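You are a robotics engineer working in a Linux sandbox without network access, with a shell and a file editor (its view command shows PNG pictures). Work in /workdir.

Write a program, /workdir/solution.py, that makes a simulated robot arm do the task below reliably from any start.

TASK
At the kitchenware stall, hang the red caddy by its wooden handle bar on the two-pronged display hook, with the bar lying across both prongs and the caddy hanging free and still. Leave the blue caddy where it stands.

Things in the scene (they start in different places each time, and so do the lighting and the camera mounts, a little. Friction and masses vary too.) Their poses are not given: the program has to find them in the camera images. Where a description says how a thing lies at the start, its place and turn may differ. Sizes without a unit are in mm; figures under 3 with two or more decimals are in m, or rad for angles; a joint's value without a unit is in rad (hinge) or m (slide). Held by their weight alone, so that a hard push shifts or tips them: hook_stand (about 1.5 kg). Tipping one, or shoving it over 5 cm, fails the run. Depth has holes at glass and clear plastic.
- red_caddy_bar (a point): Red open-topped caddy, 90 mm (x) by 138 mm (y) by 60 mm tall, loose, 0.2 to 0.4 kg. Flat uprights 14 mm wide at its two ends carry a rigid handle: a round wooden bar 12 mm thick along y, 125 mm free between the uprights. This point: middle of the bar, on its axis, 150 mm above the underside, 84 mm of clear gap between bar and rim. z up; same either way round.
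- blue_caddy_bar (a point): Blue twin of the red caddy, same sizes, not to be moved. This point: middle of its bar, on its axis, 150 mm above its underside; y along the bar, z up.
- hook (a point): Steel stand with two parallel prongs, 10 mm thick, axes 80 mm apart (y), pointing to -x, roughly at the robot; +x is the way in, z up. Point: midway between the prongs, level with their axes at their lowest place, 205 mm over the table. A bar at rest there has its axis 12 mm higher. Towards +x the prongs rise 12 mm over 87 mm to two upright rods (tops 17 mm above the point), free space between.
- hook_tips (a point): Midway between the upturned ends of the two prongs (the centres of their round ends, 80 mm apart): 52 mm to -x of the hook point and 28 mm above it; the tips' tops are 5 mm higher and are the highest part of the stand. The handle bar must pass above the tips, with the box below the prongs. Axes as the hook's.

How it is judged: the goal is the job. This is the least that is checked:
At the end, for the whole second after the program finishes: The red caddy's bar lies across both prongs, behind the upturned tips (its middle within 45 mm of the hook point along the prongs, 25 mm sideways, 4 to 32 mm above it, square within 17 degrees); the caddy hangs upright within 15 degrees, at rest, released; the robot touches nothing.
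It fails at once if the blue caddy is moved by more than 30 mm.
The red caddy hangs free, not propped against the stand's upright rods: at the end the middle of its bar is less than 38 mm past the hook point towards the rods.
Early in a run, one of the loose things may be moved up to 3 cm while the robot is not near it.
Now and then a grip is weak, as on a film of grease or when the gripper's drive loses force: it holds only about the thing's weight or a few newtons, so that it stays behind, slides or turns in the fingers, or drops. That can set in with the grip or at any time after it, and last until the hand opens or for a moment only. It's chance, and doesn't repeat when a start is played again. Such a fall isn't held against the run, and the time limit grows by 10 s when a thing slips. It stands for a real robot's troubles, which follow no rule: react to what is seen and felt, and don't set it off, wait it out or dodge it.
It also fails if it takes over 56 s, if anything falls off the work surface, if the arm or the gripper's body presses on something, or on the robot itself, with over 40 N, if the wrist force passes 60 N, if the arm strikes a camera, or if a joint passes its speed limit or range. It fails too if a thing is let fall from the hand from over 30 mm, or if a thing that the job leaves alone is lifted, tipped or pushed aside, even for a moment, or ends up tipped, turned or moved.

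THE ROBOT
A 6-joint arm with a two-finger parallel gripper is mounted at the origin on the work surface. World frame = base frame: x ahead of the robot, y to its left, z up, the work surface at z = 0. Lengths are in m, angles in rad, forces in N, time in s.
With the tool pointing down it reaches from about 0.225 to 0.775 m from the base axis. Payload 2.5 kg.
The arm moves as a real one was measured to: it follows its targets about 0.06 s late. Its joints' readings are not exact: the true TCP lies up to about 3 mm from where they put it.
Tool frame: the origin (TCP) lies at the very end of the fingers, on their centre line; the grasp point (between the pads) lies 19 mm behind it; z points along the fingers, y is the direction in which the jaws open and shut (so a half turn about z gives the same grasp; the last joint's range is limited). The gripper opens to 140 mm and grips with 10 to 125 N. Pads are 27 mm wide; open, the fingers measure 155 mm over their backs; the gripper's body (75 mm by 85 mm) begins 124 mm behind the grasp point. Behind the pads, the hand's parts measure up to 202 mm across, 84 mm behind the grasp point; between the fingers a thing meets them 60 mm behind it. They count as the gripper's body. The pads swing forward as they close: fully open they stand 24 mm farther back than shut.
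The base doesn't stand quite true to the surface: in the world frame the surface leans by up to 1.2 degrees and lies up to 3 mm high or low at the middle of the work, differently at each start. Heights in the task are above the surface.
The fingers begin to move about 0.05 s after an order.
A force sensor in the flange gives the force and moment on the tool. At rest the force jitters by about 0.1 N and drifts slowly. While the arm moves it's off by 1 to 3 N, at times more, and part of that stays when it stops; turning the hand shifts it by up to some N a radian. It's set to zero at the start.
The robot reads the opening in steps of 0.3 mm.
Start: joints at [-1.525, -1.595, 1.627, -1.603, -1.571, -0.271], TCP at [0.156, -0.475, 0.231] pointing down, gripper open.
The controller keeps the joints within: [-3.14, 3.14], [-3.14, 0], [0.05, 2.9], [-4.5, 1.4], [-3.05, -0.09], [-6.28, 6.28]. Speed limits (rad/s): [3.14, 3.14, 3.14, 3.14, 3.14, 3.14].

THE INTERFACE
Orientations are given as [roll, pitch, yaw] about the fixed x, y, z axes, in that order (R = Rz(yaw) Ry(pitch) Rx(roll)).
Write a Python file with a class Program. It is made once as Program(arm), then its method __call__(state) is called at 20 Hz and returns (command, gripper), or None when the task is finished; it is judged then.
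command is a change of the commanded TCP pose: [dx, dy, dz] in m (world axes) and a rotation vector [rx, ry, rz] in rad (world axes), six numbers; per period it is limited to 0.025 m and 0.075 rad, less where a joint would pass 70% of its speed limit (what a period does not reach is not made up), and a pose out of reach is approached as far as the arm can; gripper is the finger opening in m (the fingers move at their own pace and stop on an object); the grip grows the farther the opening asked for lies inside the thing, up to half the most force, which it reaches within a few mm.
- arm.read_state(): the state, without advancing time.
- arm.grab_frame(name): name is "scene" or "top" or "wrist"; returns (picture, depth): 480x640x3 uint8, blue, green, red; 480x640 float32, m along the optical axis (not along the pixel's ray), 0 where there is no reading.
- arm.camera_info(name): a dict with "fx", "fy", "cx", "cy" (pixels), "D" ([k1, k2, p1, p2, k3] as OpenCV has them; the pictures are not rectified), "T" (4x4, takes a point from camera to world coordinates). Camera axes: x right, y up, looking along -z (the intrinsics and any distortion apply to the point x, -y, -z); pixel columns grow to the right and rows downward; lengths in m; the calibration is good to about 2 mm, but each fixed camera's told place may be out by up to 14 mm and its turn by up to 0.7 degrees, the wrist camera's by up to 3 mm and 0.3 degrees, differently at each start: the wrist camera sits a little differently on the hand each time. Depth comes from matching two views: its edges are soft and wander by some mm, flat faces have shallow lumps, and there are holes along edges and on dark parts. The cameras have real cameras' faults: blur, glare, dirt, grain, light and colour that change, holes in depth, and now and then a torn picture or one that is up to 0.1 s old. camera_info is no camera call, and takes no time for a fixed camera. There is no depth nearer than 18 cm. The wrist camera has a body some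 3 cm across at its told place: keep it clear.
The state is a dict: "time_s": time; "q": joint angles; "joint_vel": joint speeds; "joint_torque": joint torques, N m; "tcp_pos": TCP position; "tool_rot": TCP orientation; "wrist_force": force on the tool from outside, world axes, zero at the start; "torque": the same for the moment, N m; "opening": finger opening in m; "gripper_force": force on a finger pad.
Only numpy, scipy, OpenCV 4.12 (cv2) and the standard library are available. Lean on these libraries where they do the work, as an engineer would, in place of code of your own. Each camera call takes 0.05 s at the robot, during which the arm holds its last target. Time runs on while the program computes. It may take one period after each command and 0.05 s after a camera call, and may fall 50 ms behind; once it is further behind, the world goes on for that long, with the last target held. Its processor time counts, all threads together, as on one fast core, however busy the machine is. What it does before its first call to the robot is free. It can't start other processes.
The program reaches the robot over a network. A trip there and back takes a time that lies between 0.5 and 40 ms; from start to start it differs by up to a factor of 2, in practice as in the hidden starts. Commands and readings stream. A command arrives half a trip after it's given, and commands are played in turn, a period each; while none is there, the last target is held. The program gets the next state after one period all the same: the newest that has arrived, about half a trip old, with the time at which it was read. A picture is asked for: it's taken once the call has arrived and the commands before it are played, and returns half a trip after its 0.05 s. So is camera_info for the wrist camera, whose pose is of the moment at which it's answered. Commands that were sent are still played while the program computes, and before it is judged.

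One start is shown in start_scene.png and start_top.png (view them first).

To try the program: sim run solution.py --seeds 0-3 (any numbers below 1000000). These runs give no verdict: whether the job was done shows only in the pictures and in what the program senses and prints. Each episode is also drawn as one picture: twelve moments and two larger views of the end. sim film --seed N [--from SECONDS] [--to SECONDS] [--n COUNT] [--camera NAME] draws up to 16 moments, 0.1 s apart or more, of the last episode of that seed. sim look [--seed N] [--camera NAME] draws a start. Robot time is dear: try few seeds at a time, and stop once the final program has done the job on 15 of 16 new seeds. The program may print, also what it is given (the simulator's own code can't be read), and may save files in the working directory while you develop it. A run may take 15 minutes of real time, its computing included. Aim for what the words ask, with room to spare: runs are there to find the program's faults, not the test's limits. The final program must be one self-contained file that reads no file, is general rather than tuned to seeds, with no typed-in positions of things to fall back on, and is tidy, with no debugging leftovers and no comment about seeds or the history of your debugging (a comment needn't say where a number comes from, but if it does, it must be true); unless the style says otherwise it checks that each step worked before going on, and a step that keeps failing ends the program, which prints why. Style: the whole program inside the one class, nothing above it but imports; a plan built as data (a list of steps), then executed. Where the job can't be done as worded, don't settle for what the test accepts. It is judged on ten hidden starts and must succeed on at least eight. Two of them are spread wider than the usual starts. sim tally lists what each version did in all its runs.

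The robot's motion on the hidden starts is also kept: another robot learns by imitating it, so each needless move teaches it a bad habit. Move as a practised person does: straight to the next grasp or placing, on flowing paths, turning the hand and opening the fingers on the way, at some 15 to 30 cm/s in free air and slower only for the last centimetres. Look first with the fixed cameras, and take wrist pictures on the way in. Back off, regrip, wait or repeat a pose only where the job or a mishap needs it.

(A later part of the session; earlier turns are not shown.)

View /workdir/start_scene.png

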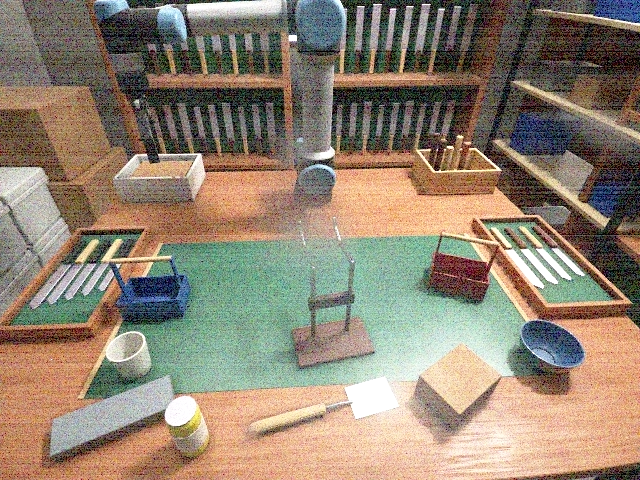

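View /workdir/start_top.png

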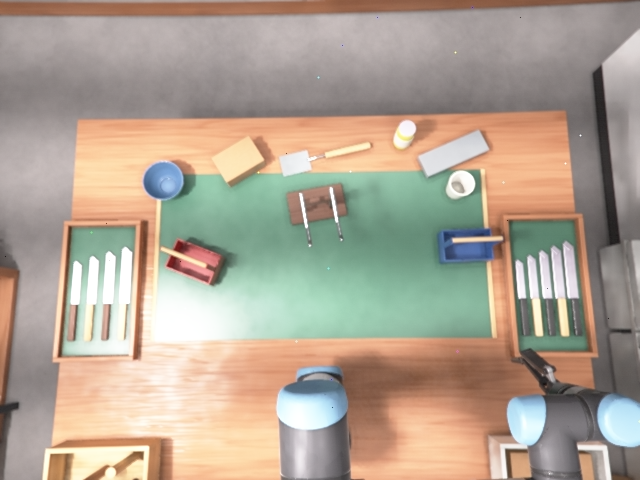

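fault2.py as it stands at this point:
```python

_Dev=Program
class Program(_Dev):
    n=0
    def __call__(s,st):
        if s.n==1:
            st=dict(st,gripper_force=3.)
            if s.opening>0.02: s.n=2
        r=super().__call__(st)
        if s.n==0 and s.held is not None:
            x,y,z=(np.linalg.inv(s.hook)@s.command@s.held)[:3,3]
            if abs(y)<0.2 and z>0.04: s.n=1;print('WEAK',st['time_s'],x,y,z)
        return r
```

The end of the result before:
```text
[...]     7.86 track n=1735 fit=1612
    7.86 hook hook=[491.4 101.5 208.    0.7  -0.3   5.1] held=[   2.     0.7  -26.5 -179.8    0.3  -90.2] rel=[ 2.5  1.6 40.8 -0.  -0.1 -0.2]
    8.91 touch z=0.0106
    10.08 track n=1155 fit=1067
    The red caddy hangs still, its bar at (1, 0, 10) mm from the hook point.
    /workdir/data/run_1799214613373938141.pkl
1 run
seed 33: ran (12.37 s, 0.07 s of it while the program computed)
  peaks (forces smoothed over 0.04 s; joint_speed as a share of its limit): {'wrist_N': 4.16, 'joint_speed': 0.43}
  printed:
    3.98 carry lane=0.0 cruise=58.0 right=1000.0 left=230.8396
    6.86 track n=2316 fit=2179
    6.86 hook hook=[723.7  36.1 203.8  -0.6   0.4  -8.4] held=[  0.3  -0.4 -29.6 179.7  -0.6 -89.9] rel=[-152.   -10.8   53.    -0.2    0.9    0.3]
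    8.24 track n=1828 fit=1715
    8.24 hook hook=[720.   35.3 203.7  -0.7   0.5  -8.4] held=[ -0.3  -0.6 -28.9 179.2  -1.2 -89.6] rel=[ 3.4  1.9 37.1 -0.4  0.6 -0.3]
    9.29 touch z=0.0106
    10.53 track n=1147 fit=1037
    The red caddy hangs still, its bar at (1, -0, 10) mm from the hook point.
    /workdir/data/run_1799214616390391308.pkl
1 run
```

```bash
cd /workdir; python3 -c "
from dev import *
d=pickle.load(open('data/run_1799214612630626129.pkl','rb'))
for n in d['notes']:
    if n[0]=='standing': print(n[1],s6(n[2]['pose']))
    if n[0]=='survey': print(n[1],s6(n[2]['caddy']))
    if n[0]=='centre': print(n[2]['offset']*1e3)
"; sed -i 's/abs(y)<0.2 and z>0.04/abs(y)<0.03 and z>0.04/' f4.py;  F=" air \| track \|hookfit\| red pose\|standing pose\|survey c\|drawn"
sim run f4.py --seeds 22 | grep -v "$F\| hang "; sed -i 's/"time_s"\] + 1.0/"time_s"] + (0.2 if self.state["time_s"]<14 else 8)/' f5.py;  sim run f5.py --seeds 49 | grep -v "$F"
```

```text
0.1417 [ 457.4 -320.4  146.2    0.1   -0.4  172.9]
2.2917 [ 454.4 -314.   144.5    0.    -0.4  173.7]
3.275 [ 442.2 -301.2  148.6    0.2   -0.3  173.2]
[11.2 13.6  4.1]
seed 22: ran (19.75 s, 0.06 s of it while the program computed)
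  peaks (forces smoothed over 0.04 s; joint_speed as a share of its limit): {'wrist_N': 4.99, 'joint_speed': 0.3}
  printed:
    5.87 carry lane=16.224 cruise=58.0 right=103.776 left=1000.0
    WEAK 8.8167 -0.1783361474551573 0.029288647608898388 0.05799999999999997
    8.9 s, carry: the grip has gone weak; next: regrip.
    12.7 carry lane=16.224 cruise=58.0 right=103.776 left=1000.0
    14.38 hook hook=[ 632.  -189.7  203.9   -0.8    0.4    5.8] held=[  1.2   0.2 -22.3 179.8   0.  -90.4] rel=[-156.1   17.2   55.1    0.2   -0.1   -0.7]
    15.77 hook hook=[ 634.  -191.5  201.6   -0.8    0.6    5.9] held=[  0.8   0.3 -22.2 179.7   0.  -90.4] rel=[-2.4  2.5 40.1  0.1 -0.1 -0.1]
    16.72 touch z=0.0117
    The red caddy hangs still, its bar at (1, -0, 11) mm from the hook point.
    /workdir/data/run_1799214650244364722.pkl
1 run
seed 49: ran (19.11 s, 0.06 s of it while the program computed)
  peaks (forces smoothed over 0.04 s; joint_speed as a share of its limit): {'wrist_N': 3.46, 'joint_speed': 0.31}
  printed:
    3.84 carry lane=0.0 cruise=58.0 right=1000.0 left=1000.0
    6.62 hook hook=[494.1 103.7 211.4   0.7  -0.4   4.7] held=[   1.8    0.8  -26.5 -179.6    0.1  -90.3] rel=[-135.5   -3.5   55.1    0.5    0.3    1.1]
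    DROP 7.325 -0.021733317921770995 -1.8214596497756474e-17 0.057999999999999975
    7.5 s, enter: the bar has slipped out at the hook; next: let go and look.
    8.46 hang pose=[ 4.8  3.1 10.8  0.2 -3.1 -0.6] box=0.0
    8.58 hang pose=[ 4.5  3.2 10.7  0.1 -6.7 -0.7] box=6.3477
    8.6 s, check: the caddy keeps swinging; next: rehang.
    10.56 hook hook=[492.6 101.9 209.7   0.8  -0.2   4.9] held=[  -2.2    0.7  -23.7 -179.6    5.8  -90.3] rel=[ 0.7  1.8 33.6  0.4  0.7  0.4]
    11.61 touch z=0.0106
    12.79 hang pose=[ 0.8  0.5 10.3 -0.   0.2  0.3] box=0.0
    12.93 hang pose=[ 0.7  0.7 10.5  0.1  0.3  0.2] box=-0.0976
    12.9 s, check: the caddy keeps swinging; next: rehang.
    14.9 hook hook=[492.1 101.5 212.7   0.7  -0.4   4.8] held=[  -0.3    1.   -23.7 -179.9   -0.1  -90.4] rel=[-0.2  0.6 29.8  0.2 -0.1  0.3]
    16.1 touch z=0.0094
    17.27 hang pose=[ 0.9 -0.1 10.3  0.1  0.3  0.2] box=0.0
    17.41 hang pose=[ 1.1 -0.1 10.3  0.   0.3  0.4] box=0.1617
    17.54 hang pose=[ 1.1 -0.1 10.4  0.   0.4  0.3] box=-0.0151
    17.68 hang pose=[ 0.9 -0.3 10.3  0.   0.2  0.4] box=0.1283
    17.8 hang pose=[ 1.   0.4 10.3 -0.1  0.3  0.1] box=0.1387
    The red caddy hangs still, its bar at (1, 0, 10) mm from the hook point.
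    /workdir/data/run_1799214677838786809.pkl
1 run
```

```bash
cd /workdir; cat solution.py; awk 'length>112' solution.py | wc -l; python3 -m pyflakes solution.py 2>&1 | head -3
```

```text
from collections import Counter
from itertools import product

import cv2
import numpy as np
from scipy.interpolate import BSpline
from scipy.optimize import least_squares
from scipy.spatial import KDTree
from scipy.spatial.transform import Rotation


class Program:
    """Hangs the red caddy by its bar on the two-pronged hook.

    The fixed cameras give rough poses; wrist pictures taken on the way refine them.
    Poses are 4x4 matrices in the world frame. The caddy's has its origin at the middle
    of the bar, the hook's at the hook point. Units are m, rad, s and N.
    """

    PERIOD = 0.05
    MAX_TRIES = 4

    # Speeds and forces
    FAST, NEAR, LOOKING, SLOW, CREEP = 0.28, 0.15, 0.08, 0.05, 0.008
    ACCELERATION, TURN_RATE = 0.6, 1.0
    BUMP_FORCE, TOUCH_FORCE, FIRM_GRIP = 16.0, 1.8, 25.0

    # The things: PRONG_LINE is the (x, z) of a prong's axis, from its tip to its rod's foot.
    BAR_HEIGHT, BAR_RADIUS = 0.150, 0.006
    CADDY_ROOM = 0.12
    HOOK_HEIGHT, PRONG_RADIUS, PRONG_OFFSET = 0.205, 0.005, 0.040
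    PRONG_LINE = np.array([[-0.052, 0.028], [-0.038, 0.010], [0, 0], [0.087, 0.012], [0.087, -0.19]])

    # The bar's way on to the hook, in the hook's frame
    ENTRY_X = -0.14
    PASS_HEIGHT, HOVER_HEIGHT, REST_HEIGHT = 0.058, 0.034, 0.011

    # The hand
    GRASP_DEPTH, VIEW_HEIGHT = 0.024, 0.085
    WIDE, NARROW = 0.090, 0.045
    PICTURE_AGE = 0.06

    # Freedoms of a fit: indices into (x, y, z, roll, pitch, yaw)
    STANDING, FREE = [0, 1, 5], [0, 1, 2, 3, 4, 5]

    class Setback(Exception):
        """A step did not work; remedy is a key of Program.remedies."""

        def __init__(self, reason, remedy):
            super().__init__(reason)
            self.remedy = remedy

    def __init__(self, arm):
        self.arm = arm
        finish = [self._seat, self._release, self._check]
        deliver = [self._centre, self._grip, self._carry, self._enter, *finish]
        self.plan = [self._survey, self._reach, *deliver]
        self.remedies = {
            "start over": self.plan,
            "find it": [self._search, self._reach, *deliver],
            "close again": [self._loosen, *deliver],
            "regrip": [self._set_down, self._loosen, *deliver],
            "draw it out": [self._reach_under_hook, self._grip, self._set_down, self._loosen, *deliver],
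            "let go and look": [self._release, self._check],
            "seat again": [self._unseat, *finish],
            "rehang": [self._reach_hanging, self._grip, self._unseat, *finish],
        }
        self.rays = {}
        self.script = self._execute()

    def __call__(self, state):
        self.state = state
        return next(self.script, None)

    def _execute(self):
        """Runs the plan; after a setback, the steps of its remedy replace those left."""
        self.command, self.velocity = self._hand(), np.zeros(3)
        self.opening, self.held = self.state["opening"], None
        self.mount = np.linalg.inv(self.command) @ self.arm.camera_info("wrist")["T"]
        steps, failures = list(self.plan), Counter()
        while steps:
            step = steps.pop(0)
            try:
                yield from step()
            except self.Setback as setback:
                name = step.__name__.strip("_")
                failures[name] += 1
                if failures[name] >= self.MAX_TRIES:
                    print(f"Giving up, step '{name}' keeps failing: {setback}.")
                    return
                print(f"{self.state['time_s']:.1f} s, {name}: {setback}; next: {setback.remedy}.")
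                steps = list(self.remedies[setback.remedy])
        x, y, z = 1000 * self._on_hook(self.caddy)
        print(f"The red caddy hangs still, its bar at ({x:.0f}, {y:.0f}, {z:.0f}) mm from the hook point.")

    # ------------------------------------------------------------------ steps

    def _survey(self):
        """Finds the table, the hook, the red caddy and all else that stands about."""
        yield from self._hold(1)
        self.table = self._look_wrist()[2]
        if self.table is None:
            raise self.Setback("the table is not seen", "start over")
        scene, top = self._look_fixed("scene"), self._look_fixed("top")
        self.hook = self._find_hook(scene[0])
        if self.hook is None:
            raise self.Setback("the hook is not seen", "start over")
        self.caddy = self._find_red_caddy([scene, top])
        if self.caddy is None:
            raise self.Setback("the red caddy is not seen", "start over")
        self.obstacles = self._find_obstacles(top[0])

    def _reach(self):
        """Brings the open fingers down either side of the bar, looking on the way."""
        def turning(hand):
            onward = min(self._angle(hand, pose) for pose in self._grasps(self.hook))
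            return self._angle(self.command, hand) + 0.8 * onward

        self.opening = self.WIDE
        start, view = self.command[:3, 3], self._at(self.caddy, z=self.VIEW_HEIGHT)
        distance = np.linalg.norm((view - start)[:2])
        above = self._at(self.caddy, z=self.VIEW_HEIGHT + min(0.065, 0.3 * distance))
        climb = np.r_[(0.75 * start + 0.25 * above)[:2], above[2]]
        yield from self._glide([climb, above, view], min(self._grasps(self.caddy), key=turning),
                               self.FAST, end_speed=self.LOOKING)
        yield from self._see_standing_caddy()
        grasp = self._nearest(self._grasps(self.caddy))
        descent = [self._at(self.caddy, z=0.05), self._at(self.caddy, z=0.02), grasp[:3, 3]]
        yield from self._glide(descent, grasp, self.NEAR, turn_span=(0, 0.6))

    def _centre(self):
        """Looks again before closing, and follows the caddy if it is no longer between the pads."""
        yield from self._see_standing_caddy()
        grasp = self._nearest(self._grasps(self.caddy))
        offset = np.abs((np.linalg.inv(grasp) @ self.command)[:3, 3])
        if np.any(offset > (0.007, 0.004, 0.012)) or self._angle(grasp, self.command) > 0.07:
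            yield from self._glide([grasp[:3, 3]], grasp, self.LOOKING)

    def _grip(self):
        """Closes on the bar and checks by the opening and the pad force that it is held."""
        self.opening = 0.0
        for _ in range(16):
            yield from self._hold(1)
            if self.state["gripper_force"] > self.FIRM_GRIP:
                break
        if self.state["gripper_force"] < self.FIRM_GRIP or self._empty() or self.state["opening"] > 0.018:
            remedy = "let go and look" if self._by_hook(self.command) else "close again"
            raise self.Setback("the fingers have no firm hold of the bar", remedy)
        self.held = np.linalg.inv(self.command) @ self.caddy
        self.held[1, 3] = 0.0

    def _carry(self):
        """Lifts the caddy and carries it round the prongs to the front of the hook."""
        x, y, z = self._on_hook(self.caddy)
        others = self._apply(np.linalg.inv(self.hook), self.obstacles)
        tall = others[others[:, 2] > 0.075 - self.HOOK_HEIGHT]

        # Until the wrist has seen the hook, keep away from anything tall beside the way in.
        beside = tall[(tall[:, 0] > -0.27) & (tall[:, 0] < -0.07), 1]
        right, left = (np.min(side * beside[side * beside > 0], initial=1.0) for side in (-1, 1))
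        lane = np.clip(self.CADDY_ROOM - right, 0, 0.04) - np.clip(self.CADDY_ROOM - left, 0, 0.04)

        # Carry high enough to clear whatever lies under the way round.
        corner = (-0.17, 0.15 * np.sign(y)) if x > -0.15 and abs(y) > 0.15 else ((x - 0.20) / 2, (y + lane) / 2)
        gap = KDTree(np.linspace((x, y), corner, 20)).query(tall[:, :2])[0]
        cruise = np.max(tall[gap < self.CADDY_ROOM, 2] + self.BAR_HEIGHT + 0.03, initial=self.PASS_HEIGHT)

        way = [(x, y, z + 0.005), (x, y, cruise), (*corner, cruise),
               (-0.20, lane, self.PASS_HEIGHT), (self.ENTRY_X, lane, self.PASS_HEIGHT)]
        lifted = 0.10 / (0.17 + np.hypot(x + 0.20, y))
        yield from self._move_bar(way, self.FAST, end_speed=self.LOOKING, turn_span=(lifted, 0.92),
                                  watch=self._watch_grip)

    def _enter(self):
        """Passes the bar over the tips, with the box below the prongs."""
        self.table = yield from self._see_hook_and_load(0.05)
        along, _, depth = self.held[:3, 3]
        tilt = np.arccos(-self.held[2, 2])
        if abs(along) > 0.016 or depth > -0.008 or tilt > 0.2:
            raise self.Setback("the caddy has shifted in the fingers", "regrip")
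        x = self._on_hook(self.command @ self.held)[0]
        high = self.PASS_HEIGHT
        way = [((x - 0.07) / 2, 0, high), (-0.07, 0, high), (-0.03, 0, high),
               (0, 0, high), (0, 0, self.HOVER_HEIGHT)]
        yield from self._move_bar(way, self.NEAR, end_speed=self.SLOW, turn_span=(0, 0.35),
                                  watch=self._watch_bar)

    def _seat(self):
        """Lowers the bar into the prongs' lowest place until they take the weight."""
        # This picture is taken going down, so it is trusted for all but the height.
        table = yield from self._see_hook_and_load(0.02)
        self.hook[:3, 3] += self.table[:3, 2] * ((self.table - table)[:3, 3] @ self.table[:3, 2])
        way = [(0, 0, self.REST_HEIGHT + 0.008), (0, 0, self.REST_HEIGHT + 0.004)]
        yield from self._move_bar(way, self.SLOW, end_speed=self.CREEP, watch=self._watch_bar)
        if not (yield from self._feel_down(0.012, self.CREEP)):
            self._watch_bar()
            raise self.Setback("the prongs are not felt", "seat again")

    def _release(self):
        """Opens the fingers and draws them up, clear of the bar and the tips."""
        yield from self._open(self.NARROW)
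        yield from self._withdraw(self.HOOK_HEIGHT + 0.065)

    def _check(self):
        """Watches the caddy until it is seen to hang in the right place and still."""
        yield from self._hold(2)
        deadline = self.state["time_s"] + 8.0
        sway, misses, caddy, still = [], 0, None, False
        while not still and (caddy is None or self.state["time_s"] < deadline):
            yield from self._hold(1)
            points, red, table = self._look_wrist()
            caddy = self._find_hanging_caddy(points, red, caddy)
            if caddy is None:
                misses += 1
                if misses > 3:
                    raise self.Setback("the caddy is not on the hook", "find it")
                continue
            if not sway and table is not None:
                hook = self._track_hook(points, table, caddy, 0.02)
                self.hook = self.hook if hook is None else hook
            self.caddy, misses = caddy, 0
            sway.append(self._at(caddy, z=-0.11) @ self.hook[:3, 0])
            still = len(sway) >= 5 and np.ptp(sway[-5:]) < 0.0013
        if not still:
            raise self.Setback("the caddy keeps swinging", "rehang")
        x, y, z = self._on_hook(caddy)
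        askew = min(self._angle(caddy, pose) for pose in self._both_ways(self.hook))
        if abs(x) > 0.028 or abs(y) > 0.02 or not 0.006 < z < 0.025 or askew > 0.17:
            raise self.Setback("the caddy hangs askew", "rehang")

    # --------------------------------------------------- steps after a mishap

    def _search(self):
        """Opens the hand, draws it back to a viewing height and finds the caddy again."""
        yield from self._open(max(self.NARROW, self.opening))
        by_hook = self._by_hook(self.command)
        yield from self._withdraw(self.HOOK_HEIGHT + 0.06 if by_hook else self.BAR_HEIGHT + self.VIEW_HEIGHT)
        self.opening, last = self.WIDE, None
        for _ in range(8):  # A fallen caddy rocks for a moment: two looks must agree.
            yield from self._hold(1)
            caddy = self._find_red_caddy([self._look_wrist()[:2]])
            if caddy is None:
                caddy = self._find_red_caddy([self._look_fixed("scene"), self._look_fixed("top")])
            if caddy is not None and last is not None and np.linalg.norm((caddy - last)[:3, 3]) < 0.004:
                self.caddy = caddy
                if self._by_hook(caddy):
                    raise self.Setback("the caddy stands under the prongs", "draw it out")
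                return
            last = caddy
        raise self.Setback("the red caddy is not seen standing upright", "find it")

    def _loosen(self):
        """Opens the hand where it is, around the standing caddy's bar."""
        yield from self._open(self.WIDE)

    def _reach_under_hook(self):
        """Reaches the bar between or beside the prongs, leaning the hand if that gives room."""
        x = np.arange(-0.055, 0.09, 0.004)
        z = np.interp(x, *self.PRONG_LINE[:4].T)
        prongs = self._apply(self.hook, np.vstack([np.column_stack([x, np.full_like(x, y), z])
                                                   for y in (-self.PRONG_OFFSET, self.PRONG_OFFSET)]))

        def room(hand):
            x, y, z = self._apply(np.linalg.inv(hand), prongs).T
            half_width = np.interp(-z, [0, 0.05, 0.10], [0.035, 0.045, 0.08])
            return np.maximum(np.abs(x) - 0.02, np.abs(y) - half_width).min() - self.PRONG_RADIUS

        def merit(hand):
            off_centre = abs((np.linalg.inv(self.caddy) @ hand)[1, 3])
            return min(room(hand), 0.02) - 0.03 * (1 + hand[2, 2]) - 0.05 * off_centre

        bars = self.caddy @ self._grid(y=np.arange(-0.04, 0.041, 0.005), pitch=np.arange(-0.75, 0.76, 0.15))
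        grasp = max((self._nearest(self._grasps(bar)) for bar in bars), key=merit)
        if room(grasp) < 0.002:
            raise self.Setback("the prongs leave no room for the fingers", "find it")
        self.opening = self.NARROW
        clear = (self.HOOK_HEIGHT + 0.06 - self.BAR_HEIGHT + self.GRASP_DEPTH) / grasp[2, 2]
        yield from self._glide([self._at(grasp, z=clear)], grasp, self.NEAR)
        yield from self._glide([grasp[:3, 3]], grasp, self.LOOKING)

    def _set_down(self):
        """Stands the caddy on the nearest free spot of the table, to take a new grip."""
        caddy = self.command @ self.held
        x, y, z = self._on_hook(caddy)
        standing = self.BAR_HEIGHT - self.HOOK_HEIGHT
        way = []
        if self._by_hook(caddy):
            z = max(z, standing + 0.008)
            way = [(x, y, z), (x - 0.01, y, z), (-0.17, y, z)]
            x = -0.18
        others = KDTree(self.obstacles[:, :2])
        shifts = np.arange(-0.16, 0.17, 0.02)
        spots = [spot for spot in self.hook @ self._grid(x=x + shifts, y=y + shifts)
                 if not self._by_hook(spot, margin=0.02) and np.hypot(*spot[:2, 3]) > 0.28
                 and others.query(spot[:2, 3])[0] > self.CADDY_ROOM]
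        x, y = min((self._on_hook(spot)[:2] for spot in spots), default=(x, y),
                   key=lambda spot: np.hypot(spot[0] - x, spot[1] - y))
        way += [(x, y, z), (x, y, min(z, standing + 0.025))]
        yield from self._move_bar(way, self.NEAR, end_speed=0.012, facing=self._upright(caddy),
< truncated lines 300-471 >
...ts)

    def _look_fixed(self, name):
        """World points and which are red, with the camera's tilt and height trued to the table."""
        camera = np.asarray(self.arm.camera_info(name)["T"])
        points, red = self._cloud(name, *self.arm.grab_frame(name))
        points = self._apply(camera, points)
        seen, up = self._fit_table(points), self.table[:3, 2]
        if seen is None:
            return points, red
        turn = self._swing(seen[:3, 2], up)
        fix = self._pose(turn, camera[:3, 3] - turn @ camera[:3, 3])
        fix[:3, 3] += up * (up @ (self.table - fix @ seen)[:3, 3])
        return self._apply(fix, points), red

    def _see_standing_caddy(self):
        """Refines the standing caddy's pose from the wrist camera."""
        for _ in range(3):
            points, red, table = self._look_wrist()
            if table is not None:
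                p = self._apply(np.linalg.inv(table), points)
                prior = np.linalg.inv(table) @ self.caddy
                p = p[(np.linalg.norm(p[:, :2] - prior[:2, 3], axis=1) < 0.13)
                      & (p[:, 2] > np.where(red, 0.02, 0.135)) & (p[:, 2] < 0.17)]
                base = self._planar(*prior[:2, 3], self.BAR_HEIGHT, np.arctan2(prior[1, 0], prior[0, 0]))
                shifts = np.arange(-0.048, 0.05, 0.012)
                guesses = base @ self._grid(x=shifts, y=shifts, yaw=np.arange(-0.3, 0.31, 0.15))
                pose, fitting = self._fit(self._caddy_distance, p, guesses, self.STANDING)
                on_bar = np.sum(fitting[:, 2] > -0.01)
                if on_bar > 80 and len(fitting) - on_bar > 80:
                    self.table, self.caddy = table, table @ pose
                    return
            yield from self._hold(1)
        raise self.Setback("the caddy is not where it was seen", "find it")

    def _see_hook_and_load(self, doubt):
        """Refines the hook's pose and the caddy's in the hand; returns the table as seen."""
        for _ in range(3):
            points, red, table = self._look_wrist()
            self._watch_bar()
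            if table is not None:
                caddy = self._find_held_caddy(points, red)
                hook = None if caddy is None else self._track_hook(points, table, caddy, doubt)
                if hook is not None:
                    self.hook, self.held = hook, np.linalg.inv(self.viewpoint) @ caddy
                    return table
            yield from self._hold(1)
        raise self.Setback("the hook or the held caddy is not seen", self._remedy_for_bump())

    # ------------------------------------------------------- finding the things

    def _fit_table(self, points):
        p = points[::5]
        p = p[(np.abs(p[:, 2]) < 0.05) & (p[:, 0] > 0.05) & (p[:, 0] < 0.85) & (np.abs(p[:, 1]) < 0.65)]
        if len(p) < 300:
            return None
        design = np.column_stack([p[:, :2], np.ones(len(p))])
        plane = np.array([0, 0, np.median(p[:, 2])])
        for band in (0.03, 0.015, 0.008, 0.005, 0.004, 0.003):
            near = np.abs(design @ plane - p[:, 2]) < band
            plane = np.linalg.lstsq(design[near], p[near, 2], rcond=None)[0]
        if np.hypot(*plane[:2]) > 0.05:
            return None
        return self._pose(Rotation.from_rotvec([plane[1], -plane[0], 0]).as_matrix(), [0, 0, plane[2]])

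    def _find_red_caddy(self, views):
        """The best fit of a standing caddy to the red points of any of the views."""
        best, best_share = None, 0.6
        for points, red in views:
            p = self._apply(np.linalg.inv(self.table), points)
            inside = (p[:, 0] > 0.15) & (p[:, 0] < 0.85) & (np.abs(p[:, 1]) < 0.62) & (p[:, 2] < 0.165)
            body = p[inside & red & (p[:, 2] > 0.02)]
            body = body[self._hook_distance(self._apply(np.linalg.inv(self.hook) @ self.table, body)) > 0.015]
            if len(body) < 20:
                continue
            centre = self._densest(body, 0.09)
            p = p[inside & (np.linalg.norm(p[:, :2] - centre, axis=1) < 0.11)
                  & ((p[:, 2] > 0.135) | (red & (p[:, 2] > -0.005)))]
            shifts = np.arange(-0.036, 0.04, 0.012)
            guesses = self._planar(*centre, self.BAR_HEIGHT, 0) @ self._grid(
                x=shifts, y=shifts, yaw=np.arange(0, np.pi, np.pi / 16))
            pose, fitting = self._fit(self._caddy_distance, p, guesses, self.STANDING, tolerance=0.006)
            if len(fitting) > best_share * len(p):
                best, best_share = self.table @ pose, len(fitting) / len(p)
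        return best

    def _find_hook(self, points):
        """The hook, from the points at the prongs' height in front of the robot."""
        p = self._apply(np.linalg.inv(self.table), points)
        p = p[(np.abs(p[:, 2] - self.HOOK_HEIGHT - 0.01) < 0.025)
              & (p[:, 0] > 0.3) & (p[:, 0] < 0.95) & (np.abs(p[:, 1]) < 0.45)]
        if len(p) < 30:
            return None
        centre = self._densest(p, 0.12)
        p = p[np.linalg.norm(p[:, :2] - centre, axis=1) < 0.13]
        turns = self._planar(*centre, self.HOOK_HEIGHT, 0) @ self._grid(yaw=np.arange(-1, 1.01, 0.125))
        shifts = self._grid(x=np.arange(-0.06, 0.01, 0.015), y=np.arange(-0.03, 0.031, 0.01))
        guesses = (turns[:, None] @ shifts).reshape(-1, 4, 4)
        pose, fitting = self._fit(self._hook_distance, p, guesses, self.STANDING, tolerance=0.006)
        both_prongs = min(np.sum(fitting[:, 1] > 0), np.sum(fitting[:, 1] < 0)) >= 10
        return self.table @ pose if both_prongs and len(fitting) > 0.5 * len(p) else None

    def _find_obstacles(self, points):
        """The points of things on the table other than the hook and the red caddy."""
        height = self._apply(np.linalg.inv(self.table), points)[:, 2]
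        p = points[(height > 0.015) & (height < 0.18) & (points[:, 0] > 0.25) & (points[:, 0] < 0.95)
                   & (np.abs(points[:, 1]) < 0.62)]
        x, y, _ = self._apply(np.linalg.inv(self.hook), p).T
        p = p[((np.abs(x - 0.05) > 0.15) | (np.abs(y) > 0.09))
              & (np.linalg.norm(p[:, :2] - self.caddy[:2, 3], axis=1) > self.CADDY_ROOM)]
        return p[KDTree(p).query_ball_point(p, 0.015, return_length=True) >= 3]

    def _track_hook(self, points, table, caddy, doubt):
        """The hook in a wrist picture, up to doubt from where it was last seen."""
        prior = np.linalg.inv(table) @ self.hook
        base = table @ self._planar(*prior[:2, 3], self.HOOK_HEIGHT, np.arctan2(prior[1, 0], prior[0, 0]))
        p = self._apply(np.linalg.inv(base), points)
        near = ((np.abs(p[:, 0] - 0.02) < 0.08 + doubt) & (np.abs(p[:, 1]) < 0.05 + doubt)
                & (np.abs(p[:, 2] + 0.03) < 0.07))
        p = points[near]
        p = p[self._caddy_distance(self._apply(np.linalg.inv(caddy), p)) > 0.008]
        # Search narrowly first: one prong alone also fits a hook a prong's spacing to the side.
        best, most = None, max(150, 0.5 * len(p))
        for reach in sorted({min(doubt, 0.03), doubt}):
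            shifts = np.arange(-reach, reach + 0.001, 0.01)
            guesses = base @ self._grid(x=shifts, y=shifts, yaw=(-2 * doubt, 0, 2 * doubt))
            pose, fitting = self._fit(self._hook_distance, p, guesses, self.STANDING)
            if len(fitting) > most:
                best, most = pose, 1.15 * len(fitting)
            if most >= len(p):
                break
        return best

    def _find_held_caddy(self, points, red):
        """The caddy in the fingers, which may have slid or turned since it was last seen."""
        prior = self.viewpoint @ self.held
        guesses = prior @ self._grid(y=np.arange(-0.024, 0.025, 0.008), z=np.arange(-0.024, 0.01, 0.008),
                                     pitch=np.arange(-0.4, 0.41, 0.1))
        caddy = self._fit_airborne_caddy(points, red, prior, guesses)
        between_pads = caddy is not None and abs((np.linalg.inv(self.viewpoint) @ caddy)[1, 3]) < 0.008
        return caddy if between_pads else None

    def _find_hanging_caddy(self, points, red, last):
        """The caddy lying on the prongs, searched for unless it was just seen at last."""
        rest = self.hook @ self._planar(0, 0, self.REST_HEIGHT, 0)
        swing = np.arange(-0.3, 0.31, 0.06)
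        if last is not None:
            return self._fit_airborne_caddy(points, red, last, last @ self._grid(pitch=swing))
        guesses = rest @ self._grid(x=np.arange(-0.04, 0.081, 0.01), y=(-0.012, 0, 0.012),
                                    z=(0, 0.008), pitch=swing[1::2], yaw=(-0.15, 0, 0.15))
        return self._fit_airborne_caddy(points, red, rest, guesses)

    def _fit_airborne_caddy(self, points, red, about, guesses):
        """Fits all six freedoms to the red points and those level with the bar near about."""
        p = self._apply(np.linalg.inv(about), points)
        p = points[(np.abs(p[:, :2]) < 0.10).all(axis=1)
                   & (p[:, 2] < 0.025) & (p[:, 2] > np.where(red, -0.175, -0.035))]
        p = p[self._hook_distance(self._apply(np.linalg.inv(self.hook), p)) > 0.005]
        pose, fitting = self._fit(self._caddy_distance, p, guesses, self.FREE)
        on_bar = np.sum(fitting[:, 2] > -0.01)
        return pose if on_bar > 60 and len(fitting) - on_bar > 200 and len(fitting) > 0.5 * len(p) else None

    def _fit(self, distance, points, guesses, freedoms, tolerance=0.003):
        """Fits a shape to points from the best of guesses.

        Returns its pose and, in its frame, the points within tolerance of its surface.
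        """
        if len(points) < 20:
            return guesses[0], np.zeros((0, 3))
        few = points[::len(points) // 100 + 1]
        local = (few - guesses[:, None, :3, 3]) @ guesses[:, :3, :3]
        misfit = np.minimum(np.abs(distance(local.reshape(-1, 3))), 0.012).reshape(len(guesses), -1)
        guess = guesses[misfit.sum(axis=1).argmin()]
        sample = self._apply(np.linalg.inv(guess), points[::len(points) // 900 + 1])

        def correction(values):
            motion = np.zeros(6)
            motion[freedoms] = values
            return self._pose(cv2.Rodrigues(10 * motion[3:])[0], motion[:3])

        values = np.zeros(len(freedoms))
        for scale in (1.5 * tolerance, 0.5 * tolerance):
            values = least_squares(lambda v: distance(self._apply(correction(v), sample)), values,
                                   loss="cauchy", f_scale=scale, x_scale=0.005, max_nfev=12, ftol=1e-4).x
        pose = guess @ np.linalg.inv(correction(values))
        local = self._apply(np.linalg.inv(pose), points)
        return pose, local[np.abs(distance(local)) < tolerance]

    def _caddy_distance(self, p):
        """Distance from points in the caddy's frame to the faces that show from above."""
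        x, y, z = np.abs(p[:, 0]), np.abs(p[:, 1]), p[:, 2] + self.BAR_HEIGHT
        outside = np.maximum(x - 0.041, y - 0.065)
        walls = outside ** 2 + np.maximum(np.abs(z - 0.032) - 0.028, 0) ** 2
        rim = np.maximum(np.abs(outside - 0.002) - 0.002, 0) ** 2 + (z - 0.060) ** 2
        floor = np.maximum(outside, 0) ** 2 + (z - 0.004) ** 2
        uprights = (np.maximum(x - 0.007, 0) ** 2 + np.maximum(np.abs(y - 0.0655) - 0.003, 0) ** 2
                    + np.maximum(np.abs(z - 0.108) - 0.048, 0) ** 2)
        bar = (np.sqrt(x ** 2 + p[:, 2] ** 2) - self.BAR_RADIUS) ** 2 + np.maximum(y - 0.063, 0) ** 2
        return np.sqrt(np.minimum.reduce([walls, rim, floor, uprights, bar]))

    def _hook_distance(self, p):
        """Distance from points in the hook's frame to its prongs, rods or cross piece."""
        x, y, z = p[:, 0], np.abs(p[:, 1]), p[:, 2]
        squared = np.inf
        for (x0, z0), (dx, dz) in zip(self.PRONG_LINE, np.diff(self.PRONG_LINE, axis=0)):
            share = np.clip(((x - x0) * dx + (z - z0) * dz) / (dx * dx + dz * dz), 0, 1)
            squared = np.minimum(squared, (x - x0 - share * dx) ** 2 + (z - z0 - share * dz) ** 2)
        wire = np.sqrt(squared + (y - self.PRONG_OFFSET) ** 2) - self.PRONG_RADIUS
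        cross = np.maximum(np.maximum(np.abs(x - 0.087) - 0.007, y - 0.05), np.abs(z + 0.085) - 0.015)
        return np.minimum(wire, cross)

    @staticmethod
    def _densest(points, radius):
        """The middle, in x and y, of the largest cluster of points."""
        xy = points[::len(points) // 300 + 1, :2]
        near = np.linalg.norm(xy[:, None] - xy, axis=2) < radius
        return xy[near[near.sum(axis=1).argmax()]].mean(axis=0)

    # ---------------------------------------------------------------- geometry

    def _hand(self):
        rotation = Rotation.from_euler("xyz", self.state["tool_rot"]).as_matrix()
        return self._pose(rotation, self.state["tcp_pos"])

    def _on_hook(self, pose):
        """The position of pose in the hook's frame."""
        return (np.linalg.inv(self.hook) @ pose)[:3, 3]

    def _by_hook(self, pose, margin=0.0):
        """Whether a hand or a caddy at this place would be hemmed in by the prongs."""
        x, y, _ = self._on_hook(pose)
        return x > -0.15 - margin and abs(y) < 0.15 + margin

    def _upright(self, pose):
        return self._pose(self._swing(pose[:3, 2], self.table[:3, 2]) @ pose[:3, :3], pose[:3, 3])

    def _both_ways(self, pose):
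        return [pose, pose @ self._planar(0, 0, 0, np.pi)]

    def _grasps(self, bar):
        """The two hand poses that point down with the jaws closing across the bar."""
        grasp = self._pose([[0, 1, 0], [1, 0, 0], [0, 0, -1]], [0, 0, -self.GRASP_DEPTH])
        return [pose @ grasp for pose in self._both_ways(bar)]

    def _nearest(self, hands):
        return min(hands, key=lambda hand: self._angle(self.command, hand))

    @staticmethod
    def _grid(x=(0,), y=(0,), z=(0,), pitch=(0,), yaw=(0,)):
        """The poses for every combination of the given values."""
        values = np.array(list(product(x, y, z, pitch, yaw)), dtype=float)
        poses = np.tile(np.eye(4), (len(values), 1, 1))
        poses[:, :3, :3] = Rotation.from_euler("yz", values[:, 3:]).as_matrix()
        poses[:, :3, 3] = values[:, :3]
        return poses

    @staticmethod
    def _swing(a, b):
        """The least rotation that takes direction a to direction b."""
        return Rotation.align_vectors([b], [a])[0].as_matrix()

    @staticmethod
    def _angle(a, b):
        return Rotation.from_matrix(a[:3, :3].T @ b[:3, :3]).magnitude()

    @staticmethod
    def _pose(rotation, position):
        pose = np.eye(4)
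        pose[:3, :3], pose[:3, 3] = rotation, position
        return pose

    @staticmethod
    def _planar(x, y, z, yaw):
        c, s = np.cos(yaw), np.sin(yaw)
        return np.array([[c, -s, 0, x], [s, c, 0, y], [0, 0, 1, z], [0, 0, 0, 1]])

    @staticmethod
    def _apply(pose, points):
        return points @ pose[:3, :3].T + pose[:3, 3]

    @staticmethod
    def _at(pose, x=0.0, y=0.0, z=0.0):
        return pose[:3, :3] @ [x, y, z] + pose[:3, 3]
1
```

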